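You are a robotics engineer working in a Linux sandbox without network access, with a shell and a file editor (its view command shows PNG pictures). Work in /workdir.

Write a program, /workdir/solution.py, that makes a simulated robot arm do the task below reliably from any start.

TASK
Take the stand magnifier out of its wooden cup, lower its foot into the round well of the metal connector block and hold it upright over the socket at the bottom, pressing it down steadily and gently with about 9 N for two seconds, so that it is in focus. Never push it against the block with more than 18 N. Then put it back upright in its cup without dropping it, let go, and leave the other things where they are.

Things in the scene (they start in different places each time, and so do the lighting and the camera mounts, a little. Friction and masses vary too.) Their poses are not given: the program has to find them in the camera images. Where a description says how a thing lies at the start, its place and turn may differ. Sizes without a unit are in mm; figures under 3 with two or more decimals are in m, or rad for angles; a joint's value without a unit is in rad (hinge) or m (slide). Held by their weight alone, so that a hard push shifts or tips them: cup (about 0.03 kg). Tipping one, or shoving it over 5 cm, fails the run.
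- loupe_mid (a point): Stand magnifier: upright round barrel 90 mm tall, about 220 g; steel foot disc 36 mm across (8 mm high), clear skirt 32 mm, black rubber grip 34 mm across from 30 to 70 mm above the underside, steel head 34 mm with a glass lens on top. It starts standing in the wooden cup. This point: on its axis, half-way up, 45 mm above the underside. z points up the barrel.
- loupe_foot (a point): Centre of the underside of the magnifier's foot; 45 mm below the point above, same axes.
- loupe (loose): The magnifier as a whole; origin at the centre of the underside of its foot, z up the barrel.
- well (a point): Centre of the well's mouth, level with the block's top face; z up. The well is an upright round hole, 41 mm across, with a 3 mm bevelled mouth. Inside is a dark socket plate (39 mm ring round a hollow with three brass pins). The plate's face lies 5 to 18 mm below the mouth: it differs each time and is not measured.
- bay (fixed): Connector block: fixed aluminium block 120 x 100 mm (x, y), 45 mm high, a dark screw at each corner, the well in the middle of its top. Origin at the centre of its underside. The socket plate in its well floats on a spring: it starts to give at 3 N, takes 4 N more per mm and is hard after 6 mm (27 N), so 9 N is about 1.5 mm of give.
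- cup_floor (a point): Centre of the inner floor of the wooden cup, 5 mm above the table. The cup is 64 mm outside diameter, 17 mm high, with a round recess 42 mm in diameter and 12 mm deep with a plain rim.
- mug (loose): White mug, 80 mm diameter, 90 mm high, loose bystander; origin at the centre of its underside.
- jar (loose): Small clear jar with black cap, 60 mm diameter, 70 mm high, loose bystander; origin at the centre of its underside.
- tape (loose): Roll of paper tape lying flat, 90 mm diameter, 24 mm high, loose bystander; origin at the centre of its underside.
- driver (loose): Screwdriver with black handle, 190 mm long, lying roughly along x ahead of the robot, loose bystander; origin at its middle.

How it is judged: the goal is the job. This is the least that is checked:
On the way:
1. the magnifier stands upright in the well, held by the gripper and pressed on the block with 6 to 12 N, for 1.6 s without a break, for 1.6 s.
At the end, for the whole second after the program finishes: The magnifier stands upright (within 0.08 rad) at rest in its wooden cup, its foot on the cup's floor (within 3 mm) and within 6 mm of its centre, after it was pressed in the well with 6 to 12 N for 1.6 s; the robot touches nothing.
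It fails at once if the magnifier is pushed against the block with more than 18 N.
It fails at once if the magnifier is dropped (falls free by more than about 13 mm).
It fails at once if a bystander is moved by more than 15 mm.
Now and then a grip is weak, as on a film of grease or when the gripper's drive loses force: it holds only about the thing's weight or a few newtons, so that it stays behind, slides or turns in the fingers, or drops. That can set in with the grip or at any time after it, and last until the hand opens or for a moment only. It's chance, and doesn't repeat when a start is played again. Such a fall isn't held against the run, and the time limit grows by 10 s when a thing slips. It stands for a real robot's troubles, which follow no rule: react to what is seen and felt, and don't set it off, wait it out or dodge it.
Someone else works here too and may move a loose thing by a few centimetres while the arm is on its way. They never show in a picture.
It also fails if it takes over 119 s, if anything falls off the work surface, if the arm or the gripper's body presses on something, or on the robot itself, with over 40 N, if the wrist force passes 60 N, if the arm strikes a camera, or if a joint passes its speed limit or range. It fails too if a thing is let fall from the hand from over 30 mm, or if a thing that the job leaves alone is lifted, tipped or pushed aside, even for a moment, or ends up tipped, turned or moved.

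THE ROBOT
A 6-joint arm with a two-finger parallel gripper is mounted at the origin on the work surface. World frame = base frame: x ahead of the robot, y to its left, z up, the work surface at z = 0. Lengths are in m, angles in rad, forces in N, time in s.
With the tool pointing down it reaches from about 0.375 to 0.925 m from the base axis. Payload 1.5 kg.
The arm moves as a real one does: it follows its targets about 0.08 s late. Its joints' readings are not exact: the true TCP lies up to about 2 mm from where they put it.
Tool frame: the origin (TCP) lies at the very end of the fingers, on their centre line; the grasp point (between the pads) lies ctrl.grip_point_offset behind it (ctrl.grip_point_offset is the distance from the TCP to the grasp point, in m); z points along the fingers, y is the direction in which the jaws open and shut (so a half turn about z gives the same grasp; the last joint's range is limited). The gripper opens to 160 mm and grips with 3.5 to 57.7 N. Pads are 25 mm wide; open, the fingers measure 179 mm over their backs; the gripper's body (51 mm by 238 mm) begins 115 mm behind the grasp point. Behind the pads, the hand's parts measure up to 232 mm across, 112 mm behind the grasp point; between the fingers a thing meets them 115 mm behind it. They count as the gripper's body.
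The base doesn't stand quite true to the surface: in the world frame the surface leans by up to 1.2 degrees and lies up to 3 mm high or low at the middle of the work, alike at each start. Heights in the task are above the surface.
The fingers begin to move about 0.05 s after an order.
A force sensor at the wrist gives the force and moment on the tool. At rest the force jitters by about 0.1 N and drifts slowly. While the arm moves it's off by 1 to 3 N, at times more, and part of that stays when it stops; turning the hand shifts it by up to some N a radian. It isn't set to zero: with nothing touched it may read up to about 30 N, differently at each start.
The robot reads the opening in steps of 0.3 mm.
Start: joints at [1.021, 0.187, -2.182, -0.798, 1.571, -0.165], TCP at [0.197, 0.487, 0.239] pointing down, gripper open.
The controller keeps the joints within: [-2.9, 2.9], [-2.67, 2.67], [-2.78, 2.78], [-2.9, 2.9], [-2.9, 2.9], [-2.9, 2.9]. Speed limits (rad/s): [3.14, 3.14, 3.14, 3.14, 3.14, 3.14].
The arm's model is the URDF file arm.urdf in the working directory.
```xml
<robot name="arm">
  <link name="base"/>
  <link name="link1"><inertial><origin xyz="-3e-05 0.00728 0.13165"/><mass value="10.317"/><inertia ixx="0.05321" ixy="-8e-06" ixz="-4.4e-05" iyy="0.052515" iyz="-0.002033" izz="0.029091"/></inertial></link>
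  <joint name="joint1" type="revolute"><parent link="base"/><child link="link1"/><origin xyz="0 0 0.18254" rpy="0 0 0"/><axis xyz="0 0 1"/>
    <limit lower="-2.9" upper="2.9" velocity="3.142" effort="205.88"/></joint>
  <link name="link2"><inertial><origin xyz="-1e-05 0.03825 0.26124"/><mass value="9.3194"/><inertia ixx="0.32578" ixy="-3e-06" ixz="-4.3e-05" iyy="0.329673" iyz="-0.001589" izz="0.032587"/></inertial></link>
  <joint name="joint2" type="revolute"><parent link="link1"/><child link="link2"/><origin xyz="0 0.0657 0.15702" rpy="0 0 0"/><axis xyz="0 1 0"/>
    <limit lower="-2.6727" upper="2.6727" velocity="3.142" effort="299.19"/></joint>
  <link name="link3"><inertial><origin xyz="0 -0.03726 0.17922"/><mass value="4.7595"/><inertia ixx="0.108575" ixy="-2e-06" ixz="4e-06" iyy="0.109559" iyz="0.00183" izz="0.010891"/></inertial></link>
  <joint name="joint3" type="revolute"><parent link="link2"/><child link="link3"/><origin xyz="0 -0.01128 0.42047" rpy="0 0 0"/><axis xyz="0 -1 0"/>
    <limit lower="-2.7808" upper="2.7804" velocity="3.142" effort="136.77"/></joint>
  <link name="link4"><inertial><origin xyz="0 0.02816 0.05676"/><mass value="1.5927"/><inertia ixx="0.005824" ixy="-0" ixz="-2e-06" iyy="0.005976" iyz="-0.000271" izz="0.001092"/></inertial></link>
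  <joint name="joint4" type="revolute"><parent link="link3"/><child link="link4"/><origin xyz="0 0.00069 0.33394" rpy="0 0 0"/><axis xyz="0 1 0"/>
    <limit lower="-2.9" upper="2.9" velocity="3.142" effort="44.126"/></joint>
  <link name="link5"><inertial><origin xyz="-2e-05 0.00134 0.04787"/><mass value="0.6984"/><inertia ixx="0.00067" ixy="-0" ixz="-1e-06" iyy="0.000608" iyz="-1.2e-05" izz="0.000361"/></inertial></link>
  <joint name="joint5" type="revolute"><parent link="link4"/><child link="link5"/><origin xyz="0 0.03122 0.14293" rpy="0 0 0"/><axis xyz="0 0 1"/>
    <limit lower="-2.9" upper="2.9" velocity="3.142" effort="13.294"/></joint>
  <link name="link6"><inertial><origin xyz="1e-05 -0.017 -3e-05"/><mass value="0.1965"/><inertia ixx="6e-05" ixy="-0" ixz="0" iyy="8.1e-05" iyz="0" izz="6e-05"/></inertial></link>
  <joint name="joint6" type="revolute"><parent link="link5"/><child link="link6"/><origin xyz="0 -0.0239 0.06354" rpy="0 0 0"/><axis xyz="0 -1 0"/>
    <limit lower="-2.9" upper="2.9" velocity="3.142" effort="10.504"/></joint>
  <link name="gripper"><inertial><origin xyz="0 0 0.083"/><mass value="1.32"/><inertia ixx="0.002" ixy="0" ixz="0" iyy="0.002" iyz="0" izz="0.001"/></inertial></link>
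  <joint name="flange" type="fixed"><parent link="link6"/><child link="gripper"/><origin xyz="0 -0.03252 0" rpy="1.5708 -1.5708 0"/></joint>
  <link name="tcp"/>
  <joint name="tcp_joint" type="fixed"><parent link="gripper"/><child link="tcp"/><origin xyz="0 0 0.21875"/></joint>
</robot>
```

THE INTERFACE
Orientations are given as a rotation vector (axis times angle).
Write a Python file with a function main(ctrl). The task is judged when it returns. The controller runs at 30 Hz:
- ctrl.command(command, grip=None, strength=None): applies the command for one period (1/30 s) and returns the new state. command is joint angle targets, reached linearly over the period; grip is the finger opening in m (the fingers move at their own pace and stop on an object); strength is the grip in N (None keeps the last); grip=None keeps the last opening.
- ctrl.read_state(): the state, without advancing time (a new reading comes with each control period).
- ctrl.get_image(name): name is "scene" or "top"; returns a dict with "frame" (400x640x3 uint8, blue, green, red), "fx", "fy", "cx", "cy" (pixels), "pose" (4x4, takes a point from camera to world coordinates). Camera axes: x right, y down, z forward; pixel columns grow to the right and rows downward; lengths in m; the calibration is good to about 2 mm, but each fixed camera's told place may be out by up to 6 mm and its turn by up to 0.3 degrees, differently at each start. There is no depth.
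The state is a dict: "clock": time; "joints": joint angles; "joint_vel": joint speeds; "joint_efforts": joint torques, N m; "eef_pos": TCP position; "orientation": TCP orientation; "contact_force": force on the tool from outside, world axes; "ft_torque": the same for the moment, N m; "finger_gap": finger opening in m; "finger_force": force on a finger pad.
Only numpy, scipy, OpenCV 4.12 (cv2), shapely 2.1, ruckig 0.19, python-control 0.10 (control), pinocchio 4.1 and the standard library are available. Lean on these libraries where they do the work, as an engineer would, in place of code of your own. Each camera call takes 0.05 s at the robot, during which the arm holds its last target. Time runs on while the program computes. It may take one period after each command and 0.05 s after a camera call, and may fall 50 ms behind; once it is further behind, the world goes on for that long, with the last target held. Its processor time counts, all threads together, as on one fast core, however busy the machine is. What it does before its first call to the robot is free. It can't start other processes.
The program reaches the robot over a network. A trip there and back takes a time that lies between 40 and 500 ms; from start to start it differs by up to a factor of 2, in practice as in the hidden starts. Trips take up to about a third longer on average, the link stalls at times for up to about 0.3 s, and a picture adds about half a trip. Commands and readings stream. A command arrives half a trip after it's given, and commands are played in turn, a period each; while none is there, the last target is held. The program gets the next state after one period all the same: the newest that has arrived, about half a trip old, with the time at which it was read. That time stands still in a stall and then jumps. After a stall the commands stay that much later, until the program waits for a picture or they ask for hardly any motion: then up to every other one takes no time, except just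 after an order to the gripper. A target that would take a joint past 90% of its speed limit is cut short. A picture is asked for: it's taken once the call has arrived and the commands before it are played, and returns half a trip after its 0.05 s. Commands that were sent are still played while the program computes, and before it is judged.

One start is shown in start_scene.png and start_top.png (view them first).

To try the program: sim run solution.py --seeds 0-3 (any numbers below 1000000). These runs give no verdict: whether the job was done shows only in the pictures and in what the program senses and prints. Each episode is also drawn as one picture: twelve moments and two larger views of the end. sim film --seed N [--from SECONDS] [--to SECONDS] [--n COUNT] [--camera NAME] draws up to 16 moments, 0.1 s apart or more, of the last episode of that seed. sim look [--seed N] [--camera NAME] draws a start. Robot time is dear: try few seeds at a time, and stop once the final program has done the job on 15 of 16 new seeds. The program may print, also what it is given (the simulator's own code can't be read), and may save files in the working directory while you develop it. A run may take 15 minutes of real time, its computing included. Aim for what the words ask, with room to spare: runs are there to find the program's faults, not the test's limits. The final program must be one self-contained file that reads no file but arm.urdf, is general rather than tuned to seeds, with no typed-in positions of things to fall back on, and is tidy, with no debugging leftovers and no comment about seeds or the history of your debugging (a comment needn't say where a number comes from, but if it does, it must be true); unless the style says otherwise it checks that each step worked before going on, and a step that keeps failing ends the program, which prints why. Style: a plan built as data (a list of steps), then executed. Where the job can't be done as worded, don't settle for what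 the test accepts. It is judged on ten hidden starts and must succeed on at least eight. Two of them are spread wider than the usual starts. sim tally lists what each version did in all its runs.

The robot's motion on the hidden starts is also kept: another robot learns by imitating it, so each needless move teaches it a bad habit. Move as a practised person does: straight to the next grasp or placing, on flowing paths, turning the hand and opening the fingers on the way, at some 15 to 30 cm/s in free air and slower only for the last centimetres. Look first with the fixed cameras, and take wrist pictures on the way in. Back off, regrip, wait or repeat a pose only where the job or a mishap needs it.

View /workdir/start_scene.png

View /workdir/start_top.png

```bash
cd /workdir; ls -la; sim --help; sim run --help; sim look --help; sim film --help; nproc; python -V
```

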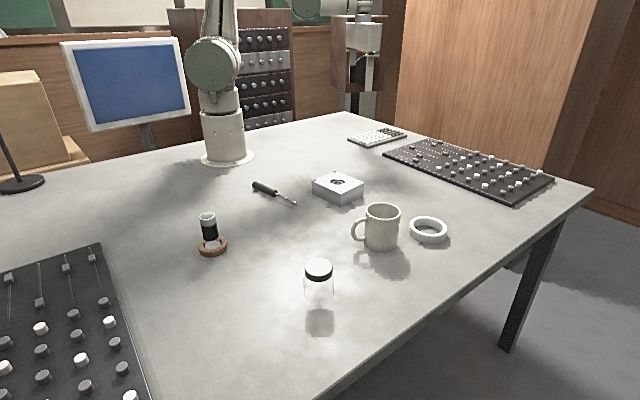

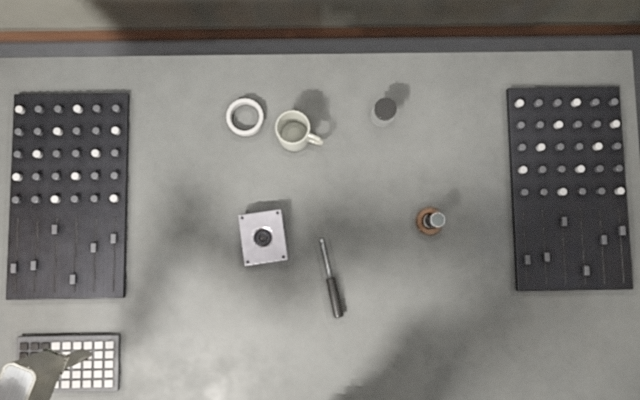

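```text
total 688
drwxr-xr-x  3 agent agent   4096 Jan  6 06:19 .
drwxr-xr-x 23 root  root    4096 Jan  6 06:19 ..
-rw-r--r--  1 agent agent   3054 Jan  1  1970 arm.urdf
drwxr-xr-x  2 agent agent   4096 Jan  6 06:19 pics
-rw-r--r--  1 agent agent 372551 Jan  1  1970 start_scene.png
-rw-r--r--  1 agent agent 313006 Jan  1  1970 start_top.png
usage: sim [-h] {run,look,film,tally} ...

positional arguments:
  {run,look,film,tally}

options:
  -h, --help            show this help message and exit
usage: sim run [-h] [--seeds SEEDS] [--film] program

positional arguments:
  program

options:
  -h, --help     show this help message and exit
  --seeds SEEDS
  --film
usage: sim look [-h] [--seed SEED] [--camera CAMERA]

options:
  -h, --help       show this help message and exit
  --seed SEED
  --camera CAMERA
usage: sim film [-h] [--seed SEED] [--from START] [--to STOP] [--n N]
                [--camera CAMERA]

options:
  -h, --help       show this help message and exit
  --seed SEED
  --from START
  --to STOP
  --n N
  --camera CAMERA
4
Python 3.13.15
```

```bash
cd /workdir; cat arm.urdf | head -5; ls pics; for s in 1 2 3; do sim look --seed $s; done; ls pics; sim tally
```

```text
<robot name="arm">
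  <link name="base"/>
  <link name="link1"><inertial><origin xyz="-3e-05 0.00728 0.13165"/><mass value="10.317"/><inertia ixx="0.05321" ixy="-8e-06" ixz="-4.4e-05" iyy="0.052515" iyz="-0.002033" izz="0.029091"/></inertial></link>
  <joint name="joint1" type="revolute"><parent link="base"/><child link="link1"/><origin xyz="0 0 0.18254" rpy="0 0 0"/><axis xyz="0 0 1"/>
    <limit lower="-2.9" upper="2.9" velocity="3.142" effort="205.88"/></joint>
picture: /workdir/pics/look_1.png
picture: /workdir/pics/look_2.png
picture: /workdir/pics/look_3.png
look_1.png
look_2.png
look_3.png
no runs yet
```

View /workdir/pics/look_1.png

View /workdir/pics/look_2.png

View /workdir/pics/look_3.png

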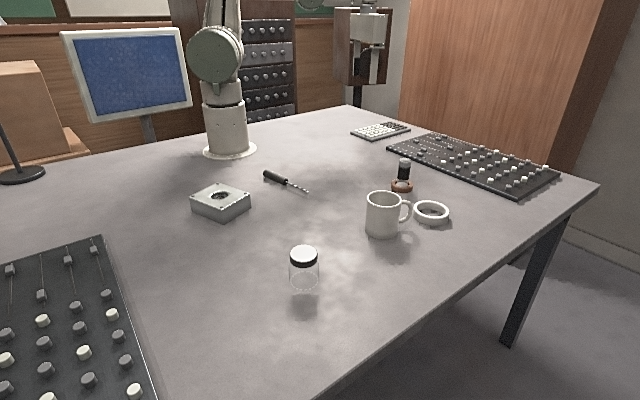

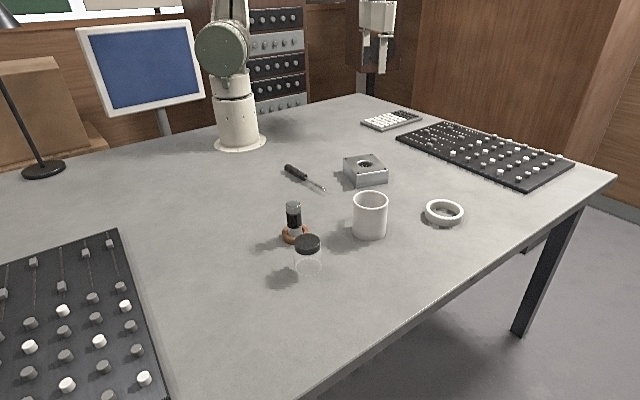

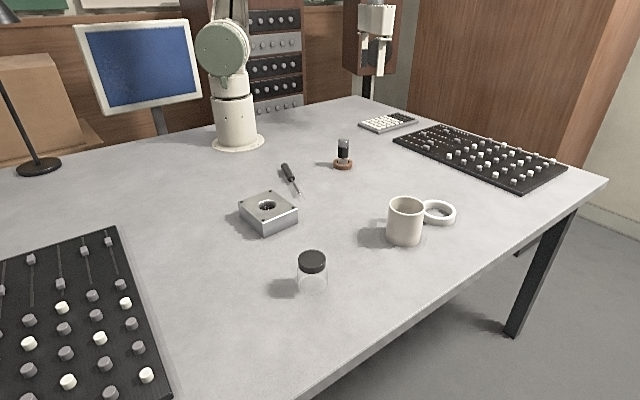

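```bash
cd /workdir; mkdir -p dev data; cat > dev/probe.py <<'E'
import numpy as np, pickle, time, os
def main(ctrl):
    s=ctrl.read_state(); print({k:np.round(v,4) for k,v in s.items()}, ctrl.grip_point_offset, [a for a in dir(ctrl) if a[0]!='_'])
    out={'s':s}
    q=np.array(s['joints'])
    for n in ('top','scene','top','scene'):
        out.setdefault(n,[]).append(ctrl.get_image(n)); print(n, ctrl.read_state()['clock'])
    cl=[]
    for i in range(20):
        s=ctrl.command(q,grip=0.12); cl.append((round(s['clock'],3),round(s['finger_gap'],4)))
    print(cl)
    for n in ('top','scene'):
        im=out[n][0]; print(n,{k:(np.round(v,4).tolist()) for k,v in im.items() if k!='frame'})
    k=len(os.listdir('data'))
    pickle.dump(out,open('data/p_%d.pkl'%int(time.time()*1000),'wb'))
E
sim run dev/probe.py --seeds 0-3; ls data pics
```

```text
seed 0: ran (4.9 s)
  peaks (forces smoothed over 0.04 s; joint_speed as a share of its limit): {'wrist_N': 1.5, 'joint_speed': 0.02}
  printed:
    {'clock': np.float64(0.0), 'joints': array([ 1.0209,  0.1925, -2.1816, -0.7919,  1.5709, -0.1652]), 'joint_vel': array([ 0.0005, -0.0002, -0.0005, -0.0008, -0.0012,  0.0001]), 'joint_efforts': array([-4.96800e-01, -3.16575e+01,  2.17022e+01, -4.98600e+00,
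           -3.35000e-02,  5.90000e-03]), 'eef_pos': array([0.1958, 0.4848, 0.2345]), 'orientation': array([ 2.6013,  1.7532, -0.0163]), 'contact_force': array([  4.7768,   9.2572, -15.5106]), 'ft_torque': array([ 0.2311, -0.2846, -0.0979]), 'finger_force': np.float64(0.0), 'finger_gap': np.float64(0.1599)} 0.0115 ['Unreachable', 'command', 'get_image', 'grip_point_offset', 'read_state']
    top 0.4667
    scene 1.1583
    top 1.8417
    scene 2.5
    [(2.533, 0.1599), (2.575, 0.1599), (2.592, 0.1599), (2.625, 0.1599), (2.675, 0.1599), (2.708, 0.1599), (2.733, 0.1599), (2.775, 0.1599), (2.808, 0.1599), (2.842, 0.1599), (2.875, 0.1599), (2.883, 0.1599), (2.933, 0.1599), (2.975, 0.1599), (3.008, 0.1575), (3.033, 0.1545), (3.067, 0.149), (3.092, 0.1442), (3.133, 0.1364), (3.158, 0.1313)]
    top {'fx': 485.8096, 'fy': 485.8096, 'cx': 325.3006, 'cy': 194.6042, 'pose': [[-0.0073, -0.9941, 0.1085, 0.475], [-1.0, 0.0069, -0.0041, -0.0245], [0.0033, -0.1086, -0.9941, 1.1962], [0.0, 0.0, 0.0, 1.0]]}
    scene {'fx': 342.4745, 'fy': 342.4745, 'cx': 322.4153, 'cy': 199.7648, 'pose': [[0.5828, 0.4276, -0.691, 1.1788], [0.8126, -0.3104, 0.4933, -0.4375], [-0.0036, -0.849, -0.5284, 0.5088], [0.0, 0.0, 0.0, 1.0]]}
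seed 1: ran (4.12 s)
  peaks (forces smoothed over 0.04 s; joint_speed as a share of its limit): {'wrist_N': 1.49, 'joint_speed': 0.02}
  printed:
    {'clock': np.float64(0.0), 'joints': array([ 1.0209,  0.1925, -2.1816, -0.7919,  1.5709, -0.1652]), 'joint_vel': array([-0.0002,  0.0003, -0.0004, -0.0004,  0.0008,  0.001 ]), 'joint_efforts': array([-4.93700e-01, -3.16765e+01,  2.17093e+01, -4.98390e+00,
           -1.75000e-02,  1.36000e-02]), 'eef_pos': array([0.1958, 0.4848, 0.2345]), 'orientation': array([ 2.6013,  1.7532, -0.0163]), 'contact_force': array([ 1.3996, -8.7708, -3.9981]), 'ft_torque': array([-0.091 ,  0.0389, -0.1057]), 'finger_force': np.float64(0.0), 'finger_gap': np.float64(0.1599)} 0.0115 ['Unreachable', 'command', 'get_image', 'grip_point_offset', 'read_state']
    top 0.325
    scene 0.8417
    top 1.3333
    scene 1.825
    [(1.858, 0.1599), (1.9, 0.1599), (1.925, 0.1599), (1.958, 0.1599), (1.992, 0.1599), (2.017, 0.1599), (2.058, 0.1599), (2.092, 0.1599), (2.125, 0.1599), (2.158, 0.1599), (2.192, 0.1596), (2.233, 0.1555), (2.258, 0.1517), (2.292, 0.1459), (2.325, 0.1395), (2.358, 0.133), (2.383, 0.1282), (2.433, 0.1228), (2.467, 0.1214), (2.5, 0.1207)]
    top {'fx': 485.8096, 'fy': 485.8096, 'cx': 325.3006, 'cy': 194.6042, 'pose': [[-0.0204, -0.993, 0.1167, 0.4569], [-0.9998, 0.0203, -0.0017, -0.0142], [-0.0007, -0.1168, -0.9932, 1.2181], [0.0, 0.0, 0.0, 1.0]]}
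    scene {'fx': 342.4745, 'fy': 342.4745, 'cx': 322.4153, 'cy': 199.7648, 'pose': [[0.6049, 0.3901, -0.6942, 1.1816], [0.7963, -0.2966, 0.5272, -0.4613], [-0.0002, -0.8717, -0.4901, 0.472], [0.0, 0.0, 0.0, 1.0]]}
seed 2: ran (4.69 s)
  peaks (forces smoothed over 0.04 s; joint_speed as a share of its limit): {'wrist_N': 1.5, 'joint_speed': 0.02}
  printed:
    {'clock': np.float64(0.0), 'joints': array([ 1.0209,  0.1925, -2.1816, -0.7919,  1.5709, -0.1652]), 'joint_vel': array([-0.0004, -0.0004,  0.0011,  0.    ,  0.0003, -0.0006]), 'joint_efforts': array([-4.96800e-01, -3.16893e+01,  2.17016e+01, -4.98630e+00,
           -3.22000e-02, -1.03000e-02]), 'eef_pos': array([0.1958, 0.4848, 0.2345]), 'orientation': array([ 2.6013,  1.7532, -0.0163]), 'contact_force': array([ -0.3565,  -3.3869, -13.2963]), 'ft_torque': array([ 0.1196,  0.1796, -0.0478]), 'finger_force': np.float64(0.0), 'finger_gap': np.float64(0.1599)} 0.0115 ['Unreachable', 'command', 'get_image', 'grip_point_offset', 'read_state']
    top 0.4333
    scene 1.0667
    top 1.6833
    scene 2.325
    [(2.35, 0.1599), (2.383, 0.1599), (2.417, 0.1599), (2.45, 0.1599), (2.475, 0.1599), (2.5, 0.1599), (2.533, 0.1599), (2.592, 0.1599), (2.617, 0.1599), (2.658, 0.1599), (2.692, 0.1599), (2.717, 0.1599), (2.75, 0.1599), (2.783, 0.1575), (2.817, 0.1531), (2.85, 0.1473), (2.883, 0.1412), (2.917, 0.1347), (2.958, 0.1269), (2.983, 0.1241)]
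    top {'fx': 485.8096, 'fy': 485.8096, 'cx': 325.3006, 'cy': 194.6042, 'pose': [[0.0124, -0.9936, 0.1124, 0.4682], [-0.9995, -0.0154, -0.0262, 0.0023], [0.0278, -0.112, -0.9933, 1.2248], [0.0, 0.0, 0.0, 1.0]]}
    scene {'fx': 342.4745, 'fy': 342.4745, 'cx': 322.4153, 'cy': 199.7648, 'pose': [[0.5712, 0.4157, -0.7078, 1.1973], [0.8203, -0.3194, 0.4744, -0.43], [-0.0289, -0.8516, -0.5234, 0.4934], [0.0, 0.0, 0.0, 1.0]]}
seed 3: ran (5.03 s)
  peaks (forces smoothed over 0.04 s; joint_speed as a share of its limit): {'wrist_N': 1.49, 'joint_speed': 0.02}
  printed:
    {'clock': np.float64(0.0), 'joints': array([ 1.0209,  0.1925, -2.1816, -0.7919,  1.5709, -0.1652]), 'joint_vel': array([-0.0005,  0.0006,  0.0006,  0.0002, -0.0005, -0.0004]), 'joint_efforts': array([-5.08900e-01, -3.17107e+01,  2.16983e+01, -4.97010e+00,
           -2.53000e-02, -2.00000e-03]), 'eef_pos': array([0.1958, 0.4848, 0.2345]), 'orientation': array([ 2.6013,  1.7532, -0.0163]), 'contact_force': array([ 4.3529, -0.0448,  0.3532]), 'ft_torque': array([-0.0043, -0.0567, -0.0248]), 'finger_force': np.float64(0.0), 'finger_gap': np.float64(0.1599)} 0.0115 ['Unreachable', 'command', 'get_image', 'grip_point_offset', 'read_state']
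    top 0.4583
    scene 1.1833
    top 1.8917
    scene 2.5833
    [(2.633, 0.1599), (2.667, 0.1599), (2.708, 0.1599), (2.75, 0.1599), (2.775, 0.1599), (2.8, 0.1599), (2.817, 0.1599), (2.883, 0.1599), (2.9, 0.1599), (2.942, 0.1599), (2.975, 0.1599), (3.008, 0.1599), (3.042, 0.1599), (3.083, 0.1599), (3.117, 0.1586), (3.142, 0.1555), (3.175, 0.1504), (3.2, 0.1459), (3.233, 0.1395), (3.267, 0.133)]
    top {'fx': 485.8096, 'fy': 485.8096, 'cx': 325.3006, 'cy': 194.6042, 'pose': [[0.0233, -0.9963, 0.0829, 0.4823], [-0.9997, -0.0226, 0.0089, -0.0137], [-0.0069, -0.0831, -0.9965, 1.2234], [0.0, 0.0, 0.0, 1.0]]}
    scene {'fx': 342.4745, 'fy': 342.4745, 'cx': 322.4153, 'cy': 199.7648, 'pose': [[0.5792, 0.4205, -0.6984, 1.1972], [0.8151, -0.3118, 0.4883, -0.4468], [-0.0124, -0.852, -0.5233, 0.4956], [0.0, 0.0, 0.0, 1.0]]}
seed 0 drawn, picture: /workdir/pics/film_4_0.png
seed 1 drawn, picture: /workdir/pics/film_4_1.png
seed 2 drawn, picture: /workdir/pics/film_4_2.png
seed 3 drawn, picture: /workdir/pics/film_4_3.png
4 run
data:
p_1799216461646.pkl
p_1799216462353.pkl
p_1799216462543.pkl
p_1799216462630.pkl

pics:
film_4_0.png
film_4_1.png
film_4_2.png
film_4_3.png
look_1.png
look_2.png
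look_3.png
```

```bash
cd /workdir; cat > dev/zoom.py <<'E'
import pickle,glob,cv2,numpy as np
fs=sorted(glob.glob('data/p_*'))
T=[];S=[]
for f in fs:
    d=pickle.load(open(f,'rb'))
    T.append(cv2.resize(d['top'][0]['frame'][70:340,170:490],None,fx=2.5,fy=2.5,interpolation=cv2.INTER_CUBIC))
    S.append(cv2.resize(d['scene'][0]['frame'][130:310,160:480],None,fx=3,fy=3,interpolation=cv2.INTER_CUBIC))
    print(f,d['top'][0]['pose'][:3,3], np.std(d['top'][0]['frame'].astype(float)-d['top'][1]['frame']), np.std(d['scene'][0]['frame'].astype(float)-d['scene'][1]['frame']))
cv2.imwrite('pics/zt.png',np.vstack([np.hstack(T[:2]),np.hstack(T[2:])]))
cv2.imwrite('pics/zs.png',np.vstack([np.hstack(S[:2]),np.hstack(S[2:])]))
E
python dev/zoom.py
```

View /workdir/pics/zt.png

View /workdir/pics/zs.png

View /workdir/pics/film_4_0.png

```text
data/p_1799216461646.pkl [ 0.45685924 -0.01421634  1.2180789 ] 2.556180835079462 3.359510532627904
data/p_1799216462353.pkl [ 0.48226252 -0.01373371  1.22338768] 2.6073664250034025 3.1712994133428554
data/p_1799216462543.pkl [ 0.4750325 -0.0244979  1.1961943] 2.5941762979791245 3.4574011522615415
data/p_1799216462630.pkl [0.46819527 0.00226682 1.22482214] 2.537286219698184 3.2833150064569447
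```

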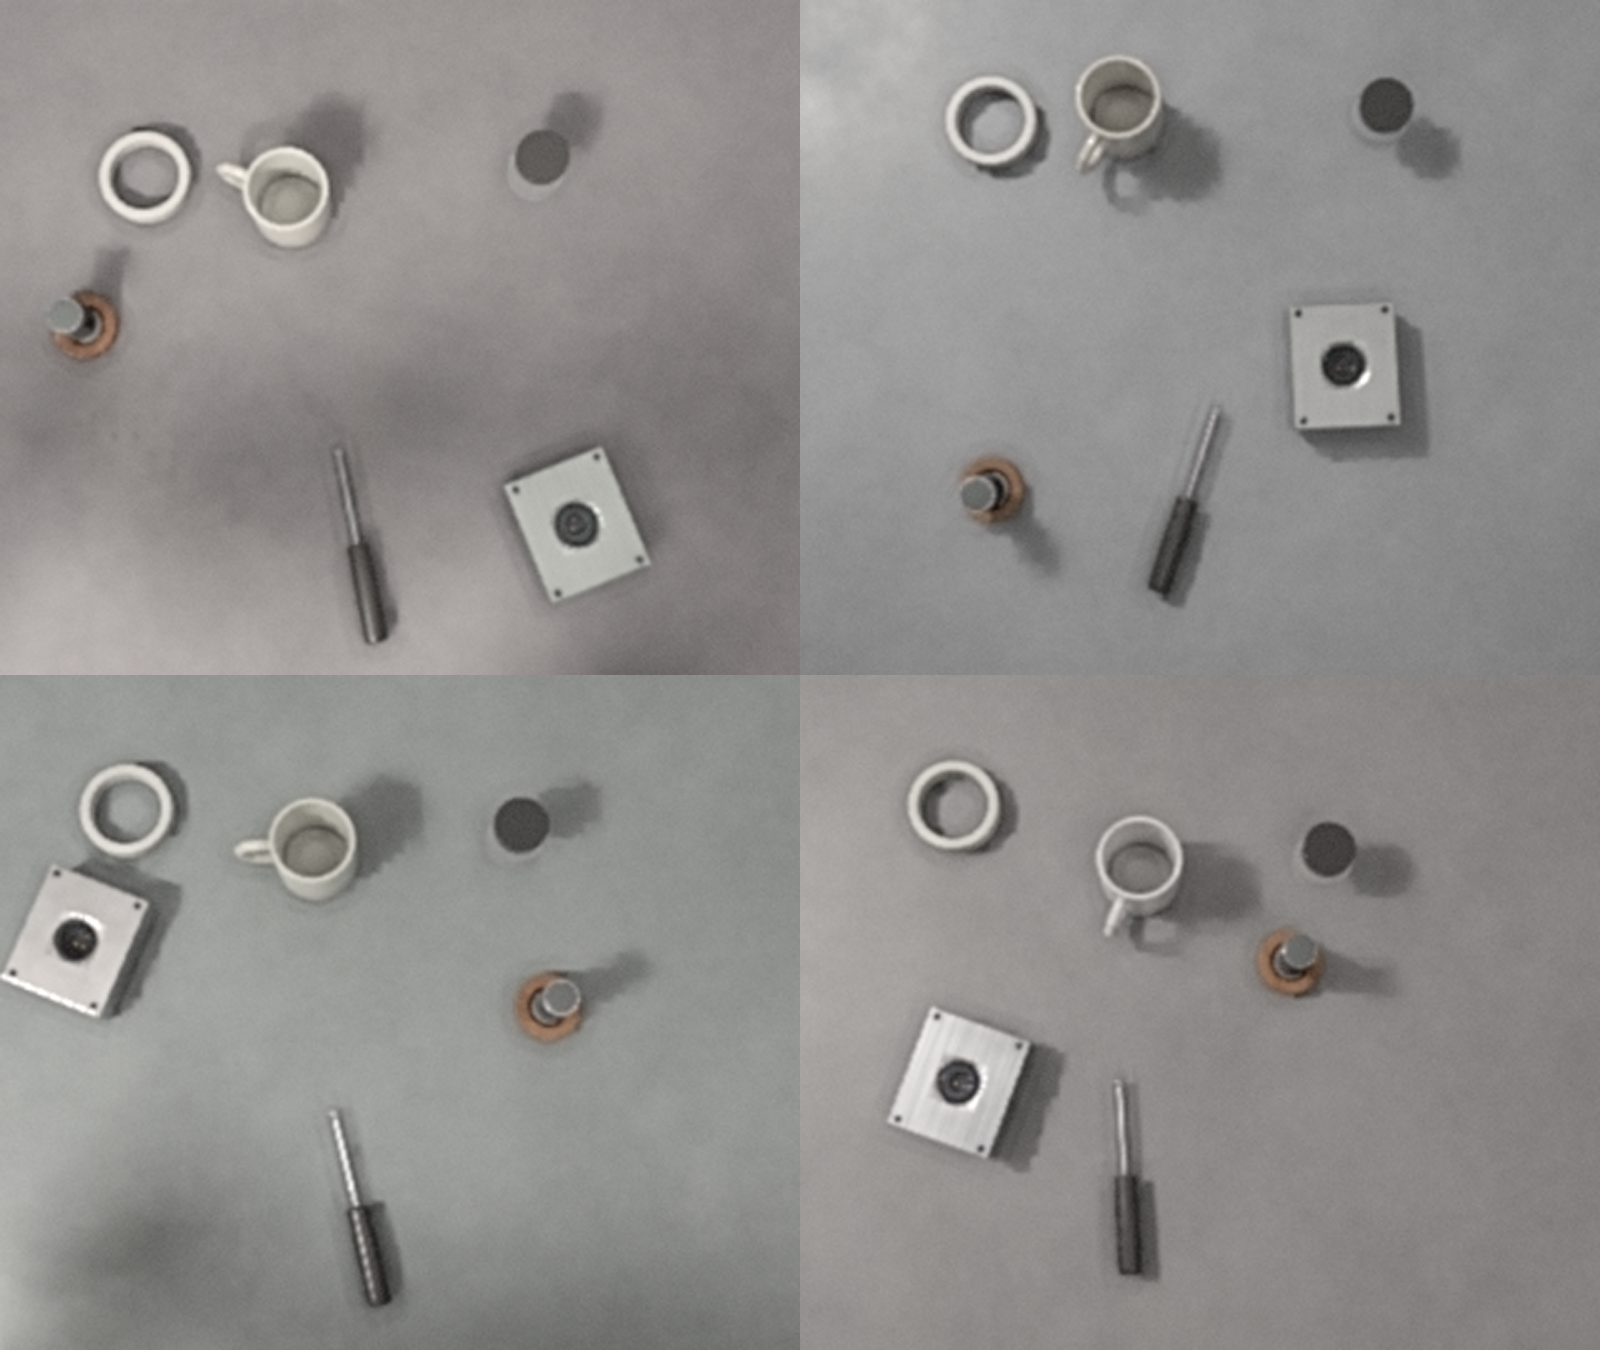

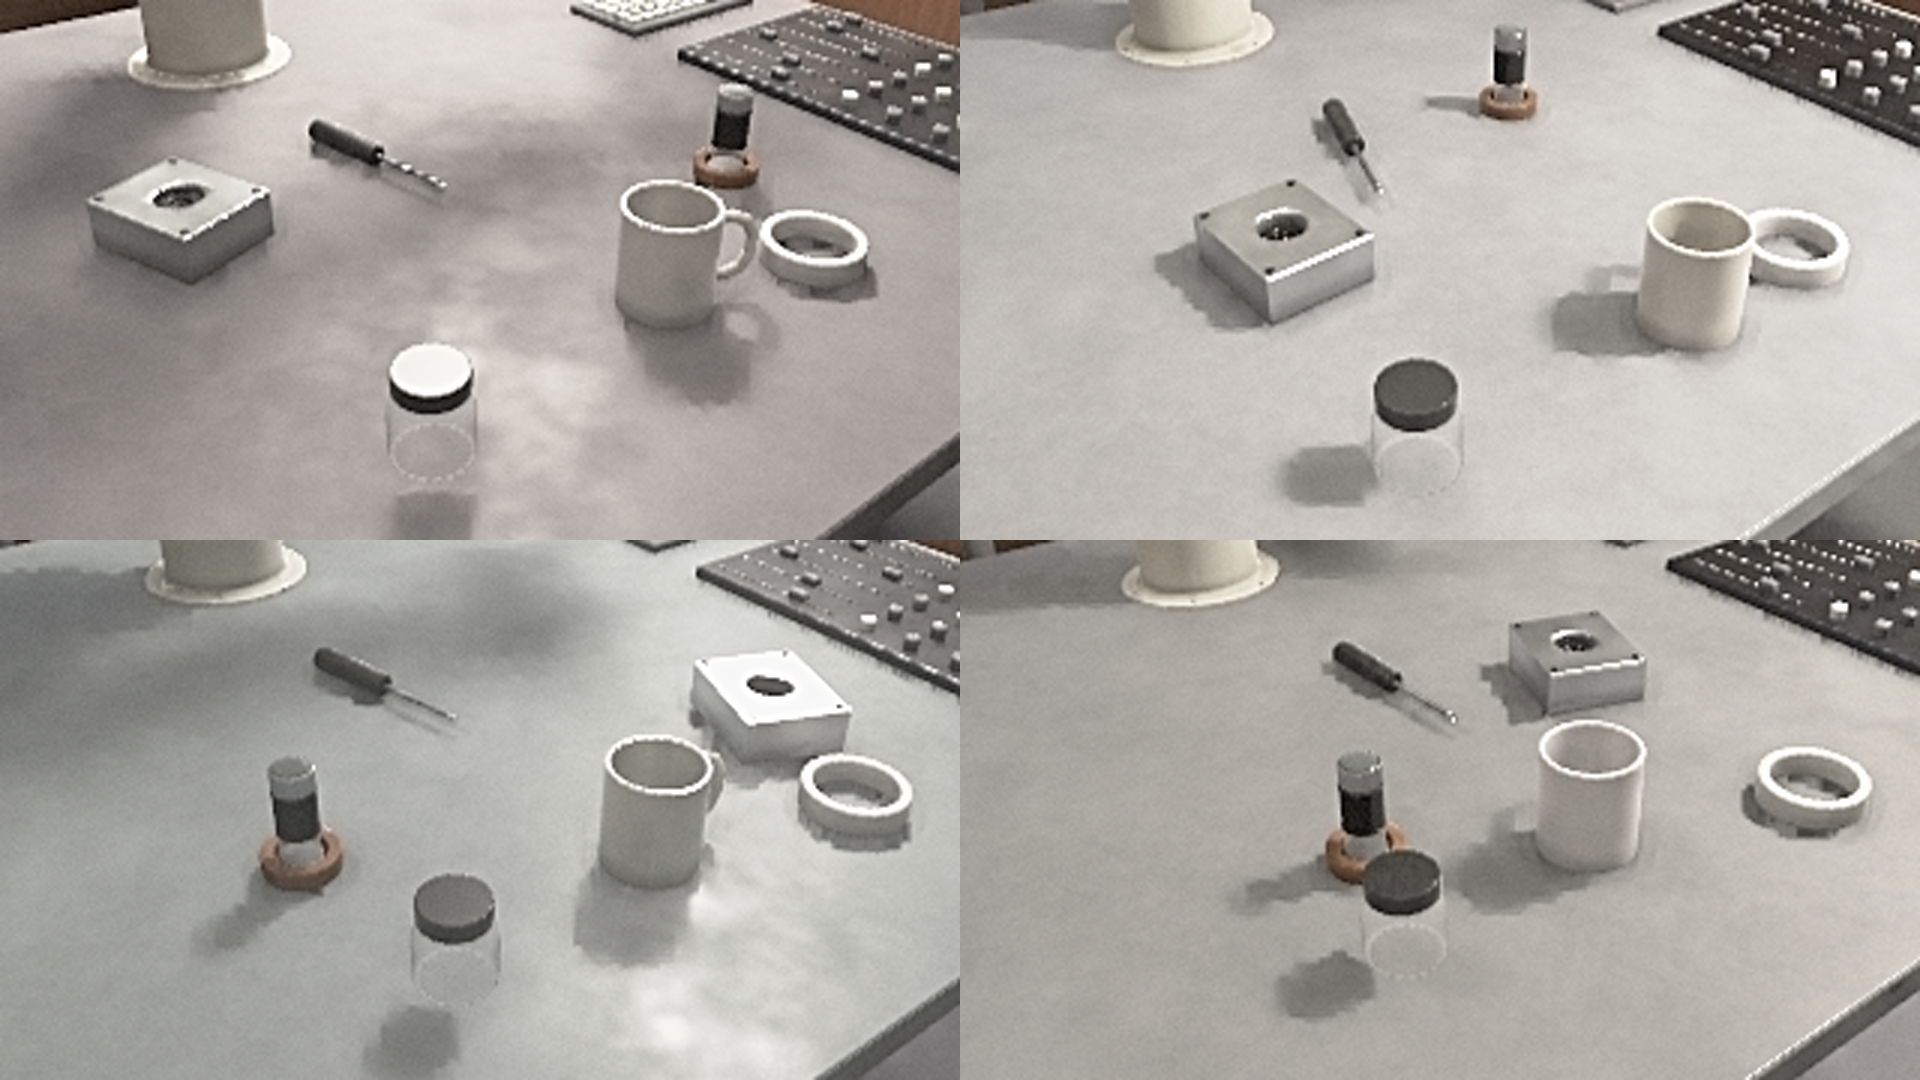

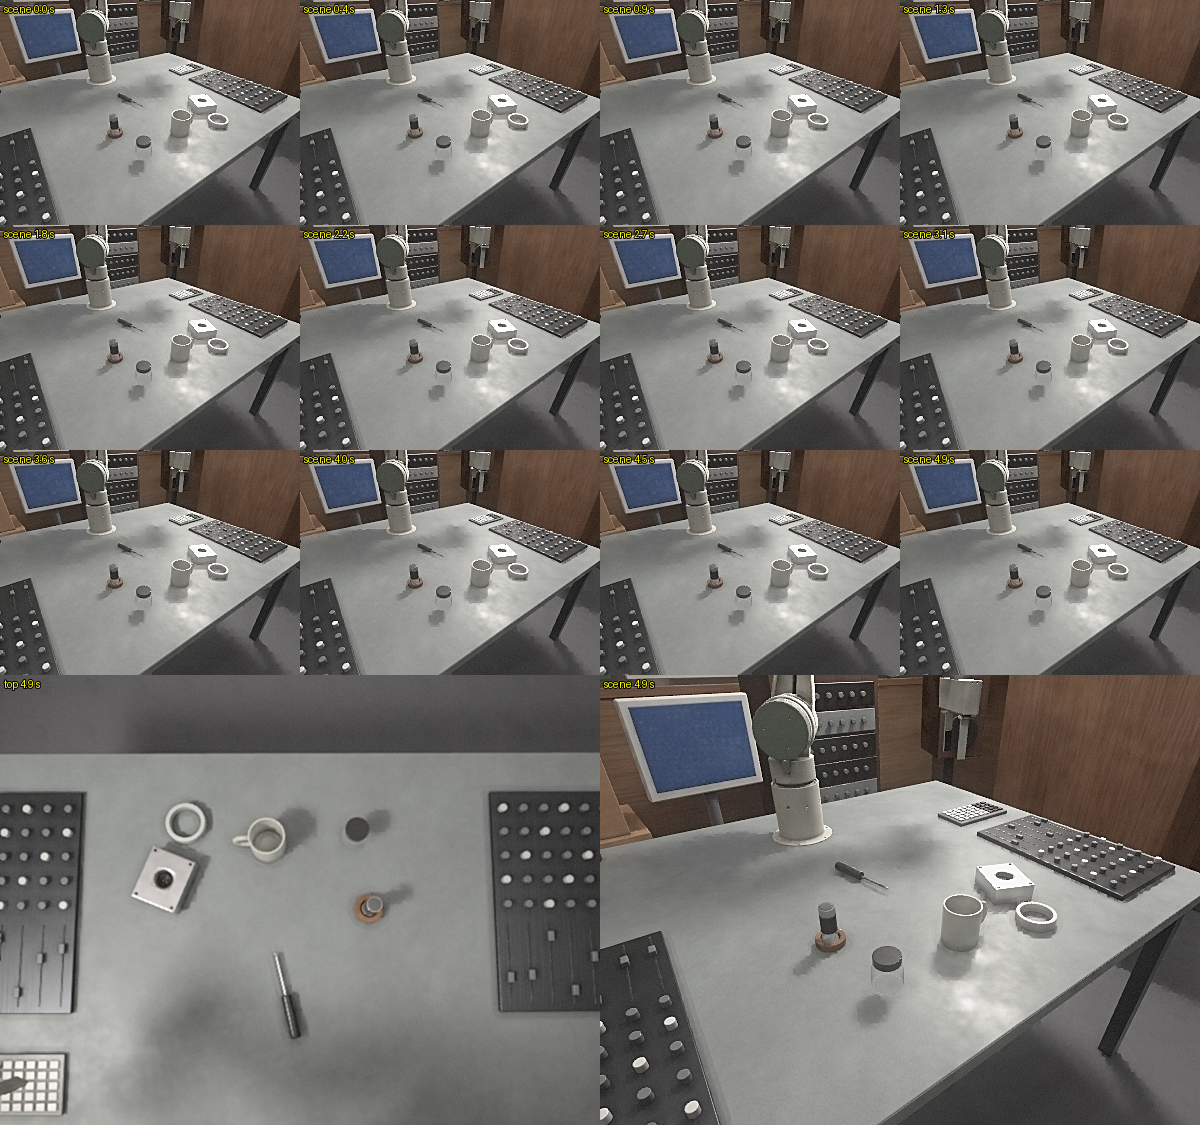

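```bash
cd /workdir; cat > dev/zoom2.py <<'E'
import pickle,glob,cv2,numpy as np
fs=sorted(glob.glob('data/p_*'))
C=[((85,325),(577,525),(728,140),(180,215)),((193,490),(543,365),(548,80),(325,245)),((548,328),(75,265),(298,290),(770,160)),((490,287),(158,407),(402,270),(615,120))]
rows=[]
for f,c in zip(fs,C):
    d=pickle.load(open(f,'rb'));r=[]
    for k,(u,v) in enumerate(c):
        if k<2: im=d['top'][0]['frame'];u=int(170+u/2.5);v=int(70+v/2.5)
        else: im=d['scene'][0]['frame'];u=int(160+u/3);v=int(130+v/3)
        h=(22,36,26,34)[k]
        r.append(cv2.resize(im[v-h:v+h,u-h:u+h],(440,440),interpolation=cv2.INTER_NEAREST))
    rows.append(np.hstack(r))
cv2.imwrite('pics/z.png',np.vstack(rows))
E
python dev/zoom2.py
```

View /workdir/pics/z.png

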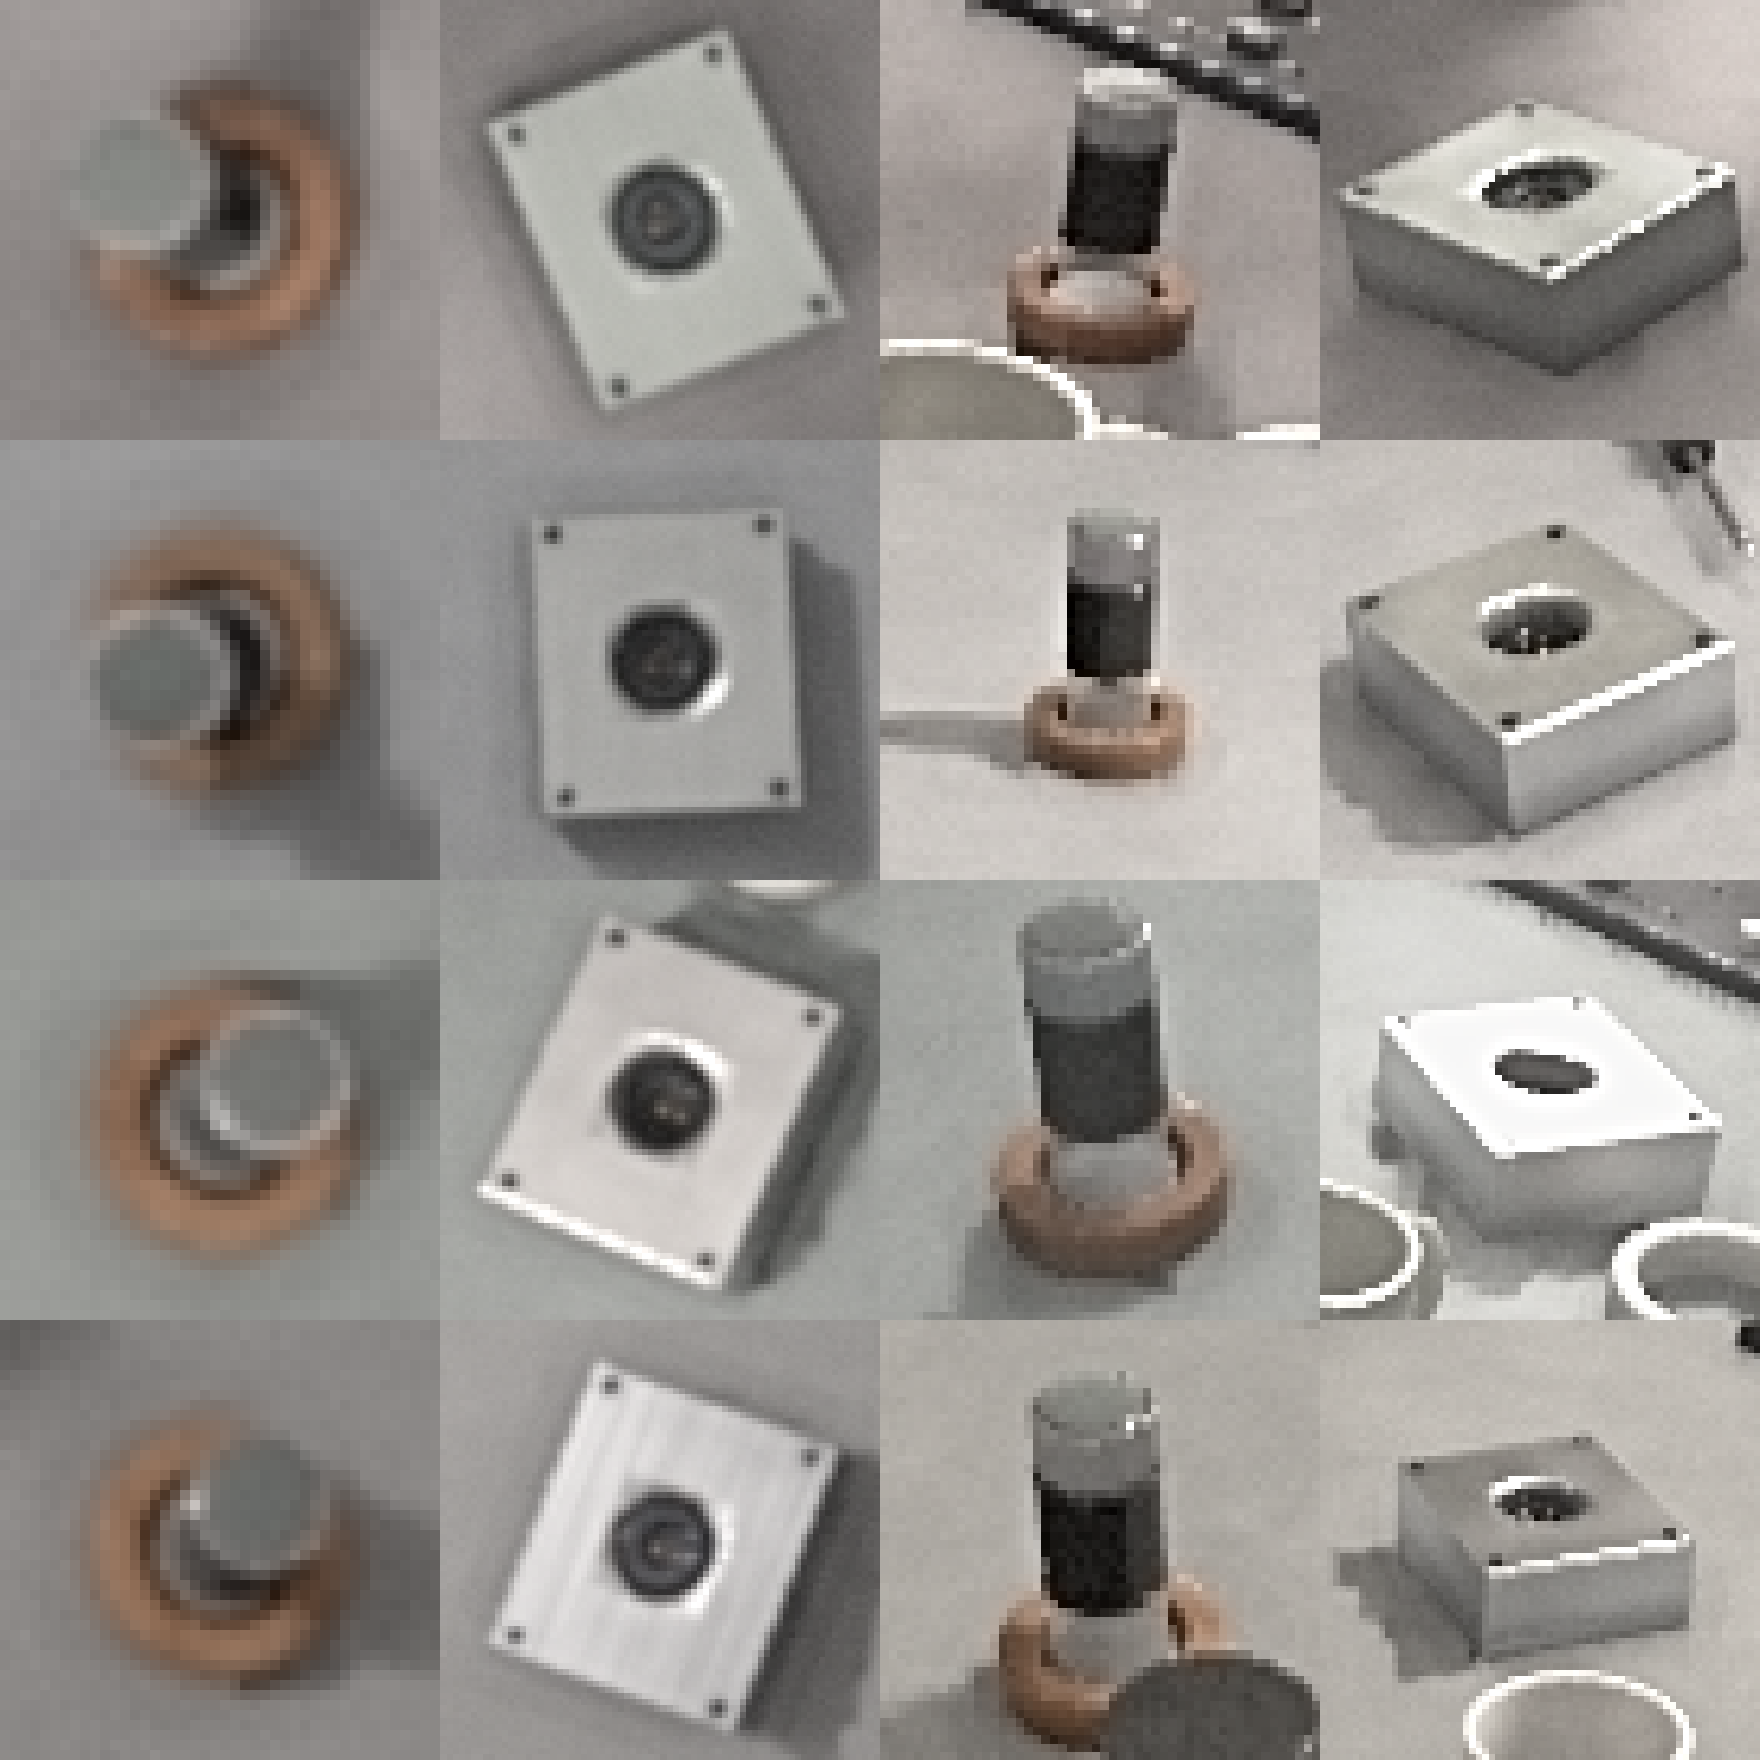

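```bash
cd /workdir; cat > dev/v0.py <<'E'
import pickle,glob,cv2,numpy as np,time
from scipy.ndimage import map_coordinates
from scipy.optimize import least_squares
class View:
    def __init__(s,im):
        s.f=np.array([im['fx'],im['fy']]);s.c=np.array([im['cx'],im['cy']]);s.R=np.array(im['pose'])[:3,:3];s.t=np.array(im['pose'])[:3,3]
        y=cv2.cvtColor(im['frame'].astype(np.float32),cv2.COLOR_BGR2YCrCb); s.g=y[...,0]; s.red=y[...,1]-y[...,2]; s.red=s.red-np.median(s.red[150:300,200:440]);s.frame=im['frame']
    def proj(s,P):
        p=(np.asarray(P)-s.t)@s.R; return p[...,:2]/p[...,2:]*s.f+s.c
    def back(s,uv,z):
        d=s.R@np.append((np.asarray(uv)-s.c)/s.f,1); return s.t+d*(z-s.t[2])/d[2]
def samp(im,uv): return map_coordinates(im,[uv[...,1],uv[...,0]],order=1,mode='nearest')
def spots(v,k=5): return cv2.morphologyEx(v.g,cv2.MORPH_BLACKHAT,cv2.getStructuringElement(cv2.MORPH_ELLIPSE,(k,k)))
def cen(im,uv,sig=1.0):
    for i in range(8):
        x0,y0=np.round(uv).astype(int); X,Y=np.meshgrid(np.arange(x0-3,x0+4),np.arange(y0-3,y0+4))
        w=im[Y,X]**2*np.exp(-((X-uv[0])**2+(Y-uv[1])**2)/2/1.5**2)+1e-9; uv=np.array([(w*X).sum(),(w*Y).sum()])/w.sum()
    return uv
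def screws(c,a,h=(.051,.041)):
    a=np.asarray(a)[...,None]; x=np.array([1,1,-1,-1])*h[0];y=np.array([1,-1,-1,1])*h[1]
    return c+np.stack([x*np.cos(a)-y*np.sin(a),x*np.sin(a)+y*np.cos(a),0*x*a],-1)
def outline(v,base,r,z0,z1,n=48,near=False):
    ax=np.array([0,0,1.]); d=v.t-base; a0=np.arctan2(d[1],d[0]); 
    a=a0+(np.arange(n)+.5)*2*np.pi/n; ring=r*np.stack([np.cos(a),np.sin(a),0*a],-1)
    front=np.cos(a-a0)>r/np.hypot(*d[:2])
    if near:
        rr=ring[front]; P=np.vstack([base+rr+ax*z0,base+rr[::-1]*0+rr+ax*z1])
        out=[]
        for z,sg in((z0,1),(z1,-1)):
            p=v.proj(base+rr+ax*z); t=v.proj(base+rr+ax*z+1e-3*np.cross(ax,rr))-p; nn=np.stack([-t[:,1],t[:,0]],-1); nn/=np.linalg.norm(nn,axis=1)[:,None]
            k=np.abs(nn[:,1])>.75
            out.append((p[k],sg*nn[k]))
        for sg in(1,-1):
            u=np.array([np.cos(a0+sg*np.pi/2),np.sin(a0+sg*np.pi/2),0]); Q=base+r*u+np.linspace(z0+.005,z1-.003,12)[:,None]*ax
            p=v.proj(Q); t=p[-1]-p[0]; nn=sg*np.array([-t[1],t[0]])/np.linalg.norm(t); out.append((p,np.tile(nn,(12,1))))
        return np.vstack([o[0] for o in out]),np.vstack([o[1] for o in out])
    P=base+ring+np.where(front,z0,z1)[:,None]*ax
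    p=v.proj(P); t=v.proj(P+1e-3*np.cross(ax,ring))-p; nn=np.stack([-t[:,1],t[:,0]],-1); nn/=np.linalg.norm(nn,axis=1)[:,None]
    return p,nn
def fit(im,p,n,R=7,cap=None):
    sh=np.stack(np.meshgrid(np.arange(-R,R+.1,1),np.arange(-R,R+.1,1)),-1).reshape(-1,1,2)
    g=samp(im,p+sh+n)-samp(im,p+sh-n); sc=np.sign(g)*np.sqrt(np.abs(g)); s=sh[sc.mean(1).argmax(),0].copy()
    for it in range(2):
        o=np.arange(-2,2.01,.125); q=(p+s)[:,None]+o[:,None]*n[:,None]
        g=samp(im,q+.75*n[:,None])-samp(im,q-.75*n[:,None]); pk=g.max(1); w=np.clip(g-.5*pk[:,None],0,None)+1e-9; e=(w*o).sum(1)/w.sum(1)
        wt=np.clip(pk/np.percentile(pk,60),0,1)**2*(np.abs(o[g.argmax(1)])<1.9)
        A=np.c_[n,np.ones(len(n))]
        r=least_squares(lambda x:np.r_[wt*(A@x-e),x[2]*.5],np.zeros(3),loss='cauchy',f_scale=.3); s+=r.x[:2]
    return s,r.x[2],np.std(r.fun),np.median(pk)
if __name__=='__main__':
  np.set_printoptions(precision=1,suppress=True,linewidth=200)
  for f in sorted(glob.glob('data/p_*')):
    d=pickle.load(open(f,'rb'))
    for k in (0,1):
        T,S=View(d['top'][k]),View(d['scene'][k])
        bh=spots(T,7); big=cv2.GaussianBlur(T.g,(0,0),10)-cv2.GaussianBlur(T.g,(0,0),4)
        mx=(big==cv2.dilate(big,np.ones((15,15))))&(big>10); best=(0,)
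        bd=cv2.dilate(bh,np.ones((3,3)))
        for y,x in zip(*np.nonzero(mx)):
            c=T.back((x,y),.045); A=np.arange(0,np.pi,.03); s=np.sort(samp(bd,T.proj(screws(c,A))),1)[:,:2].mean(1)*big[y,x]
            if s.max()>best[0]: best=(s.max(),c,A[s.argmax()])
        uv=np.array([cen(bh,u) for u in T.proj(screws(*best[1:]))]); W=np.array([T.back(u,.045) for u in uv]); c=W.mean(0)
        side=np.linalg.norm(W-np.roll(W,1,0),axis=1)*1000
        bs=spots(S,5); p=S.proj(W); R=7; sh=np.stack(np.meshgrid(np.arange(-R,R+.1,.5),np.arange(-R,R+.1,.5)),-1).reshape(-1,1,2)
        s=sh[np.sqrt(samp(bs,p+sh)).sum(1).argmax(),0]; us=np.array([cen(bs,u) for u in p+s])
        print('block',c*1000,side,'scene shift',(us-p).ravel())
        m=cv2.GaussianBlur(T.red,(0,0),6)[80:340,150:490]; y,x=np.unravel_index(m.argmax(),m.shape); c=T.back((x+150,y+80),.017);c[2]=0
        for nm,ch in (('red',T.red),('sat',T.red/(T.g+20)*100)):
            p,n=outline(T,c,.032,0,.017); s,gr,e,pk=fit(-ch,p,n,10); c=T.back(T.proj(c)+s,0)
            print(' cup',nm,c*1000,'%.2f %.2f %.0f'%(gr,e,pk),end=' ')
            p,n=outline(S,c,.032,0,.017); s,gr,e,pk=fit(-(S.red if nm=='red' else S.red/(S.g+20)*100),p,n); print('scene',s,'%.2f %.2f %.0f'%(gr,e,pk),end=' ')
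            p,n=outline(S,c,.017,.035,.075,near=True); s,gr,e,pk=fit(S.g,p,n); print('loupe',s,'%.2f %.2f %.0f'%(gr,e,pk))
E
python dev/v0.py
```

```text
block [ 387.7 -191.2   45. ] [104.2  83.7 104.2  84.1] scene shift [-2.9  1.5 -3.3  1.8 -3.3  1.5 -2.8  1. ]
 cup red [592.8 290.2   0. ] -0.06 0.07 9 scene [-1.4  1.4] -0.26 0.44 6 loupe [-1.3  1.9] -0.18 0.18 104
 cup sat [592.6 289.    0. ] 0.14 0.12 7 scene [-1.9  1.8] -0.39 0.47 9 loupe [-0.9  1.9] -0.18 0.18 105
block [ 387.7 -191.2   45. ] [104.3  83.7 104.2  84.1] scene shift [-2.9  1.5 -3.3  1.8 -3.2  1.5 -2.7  1. ]
 cup red [592.8 290.2   0. ] -0.05 0.08 9 scene [-1.4  1.4] -0.27 0.43 6 loupe [-1.3  1.9] -0.19 0.15 104
 cup sat [592.7 288.8   0. ] 0.14 0.10 7 scene [-1.7  1.7] -0.34 0.45 9 loupe [-0.9  1.9] -0.19 0.15 105
block [ 532.8 -154.7   45. ] [104.1  84.1 104.2  84.3] scene shift [ 1.6 -0.8  1.6 -1.   1.4 -1.   1.2 -0.8]
 cup red [402.  190.8   0. ] 0.02 0.09 7 scene [ 0.2 -0.8] -0.48 0.21 6 loupe [ 0.  -0.3] -0.21 0.17 117
 cup sat [402.  189.5   0. ] -0.03 0.16 7 scene [ 0.5 -0.4] -0.73 0.43 8 loupe [ 0.3 -0.4] -0.21 0.18 117
block [ 532.8 -154.7   45. ] [104.1  84.2 104.3  84.2] scene shift [ 1.6 -0.8  1.6 -1.   1.4 -1.   1.2 -0.8]
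 cup red [402.  190.8   0. ] 0.03 0.08 8 scene [ 0.3 -0.7] -0.47 0.20 6 loupe [ 0.  -0.3] -0.22 0.19 119
 cup sat [402.  189.5   0. ] -0.05 0.17 7 scene [ 0.4 -0.3] -0.76 0.33 8 loupe [ 0.4 -0.4] -0.22 0.19 120
block [649.5 271.   45. ] [104.   83.8 104.1  84.2] scene shift [-3.1 -3.5 -2.3 -3.7 -2.3 -3.2 -0.6 -0.4]
 cup red [ 584.9 -186.4    0. ] -0.00 0.07 11 scene [-2.2 -4.7] -0.51 0.09 5 loupe [-2.2 -4.2] -0.20 0.12 84
 cup sat [ 584.7 -187.1    0. ] 0.17 0.14 8 scene [-2.1 -4.6] -0.70 0.14 6 loupe [-1.9 -4.3] -0.20 0.12 84
block [649.5 271.   45. ] [104.   83.8 104.1  84.2] scene shift [-3.  -3.6 -2.3 -3.6 -2.3 -3.2  0.9 -0.4]
 cup red [ 584.9 -186.4    0. ] 0.01 0.07 11 scene [-2.2 -4.7] -0.53 0.10 5 loupe [-2.2 -4.2] -0.19 0.12 88
 cup sat [ 584.8 -187.     0. ] 0.17 0.15 8 scene [-2.1 -4.5] -0.68 0.12 6 loupe [-2.  -4.3] -0.19 0.12 88
block [506.4 192.5  45. ] [104.5  84.6 104.6  84.3] scene shift [-1.2 -1.6 -1.3 -1.6 -1.7 -1.6 -1.2 -1.7]
 cup red [ 634.6 -132.4    0. ] 0.15 0.06 11 scene [-0.  -3.1] -0.65 0.07 5 loupe [-0.1 -2.5] -0.37 0.15 91
 cup sat [ 633.9 -132.3    0. ] 0.26 0.29 8 scene [ 0.1 -2.5] -0.78 0.11 5 loupe [ 0.  -2.3] -0.36 0.15 91
block [506.5 192.5  45. ] [104.6  84.7 104.7  84.2] scene shift [-1.2 -1.6 -1.4 -1.6 -1.7 -1.6 -1.2 -1.7]
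 cup red [ 634.6 -132.4    0. ] 0.17 0.07 11 scene [ 0.  -3.1] -0.65 0.08 5 loupe [-0.1 -2.5] -0.36 0.16 91
 cup sat [ 634.  -132.4    0. ] 0.32 0.27 8 scene [ 0.2 -2.6] -0.77 0.13 5 loupe [ 0.  -2.3] -0.36 0.16 91
```

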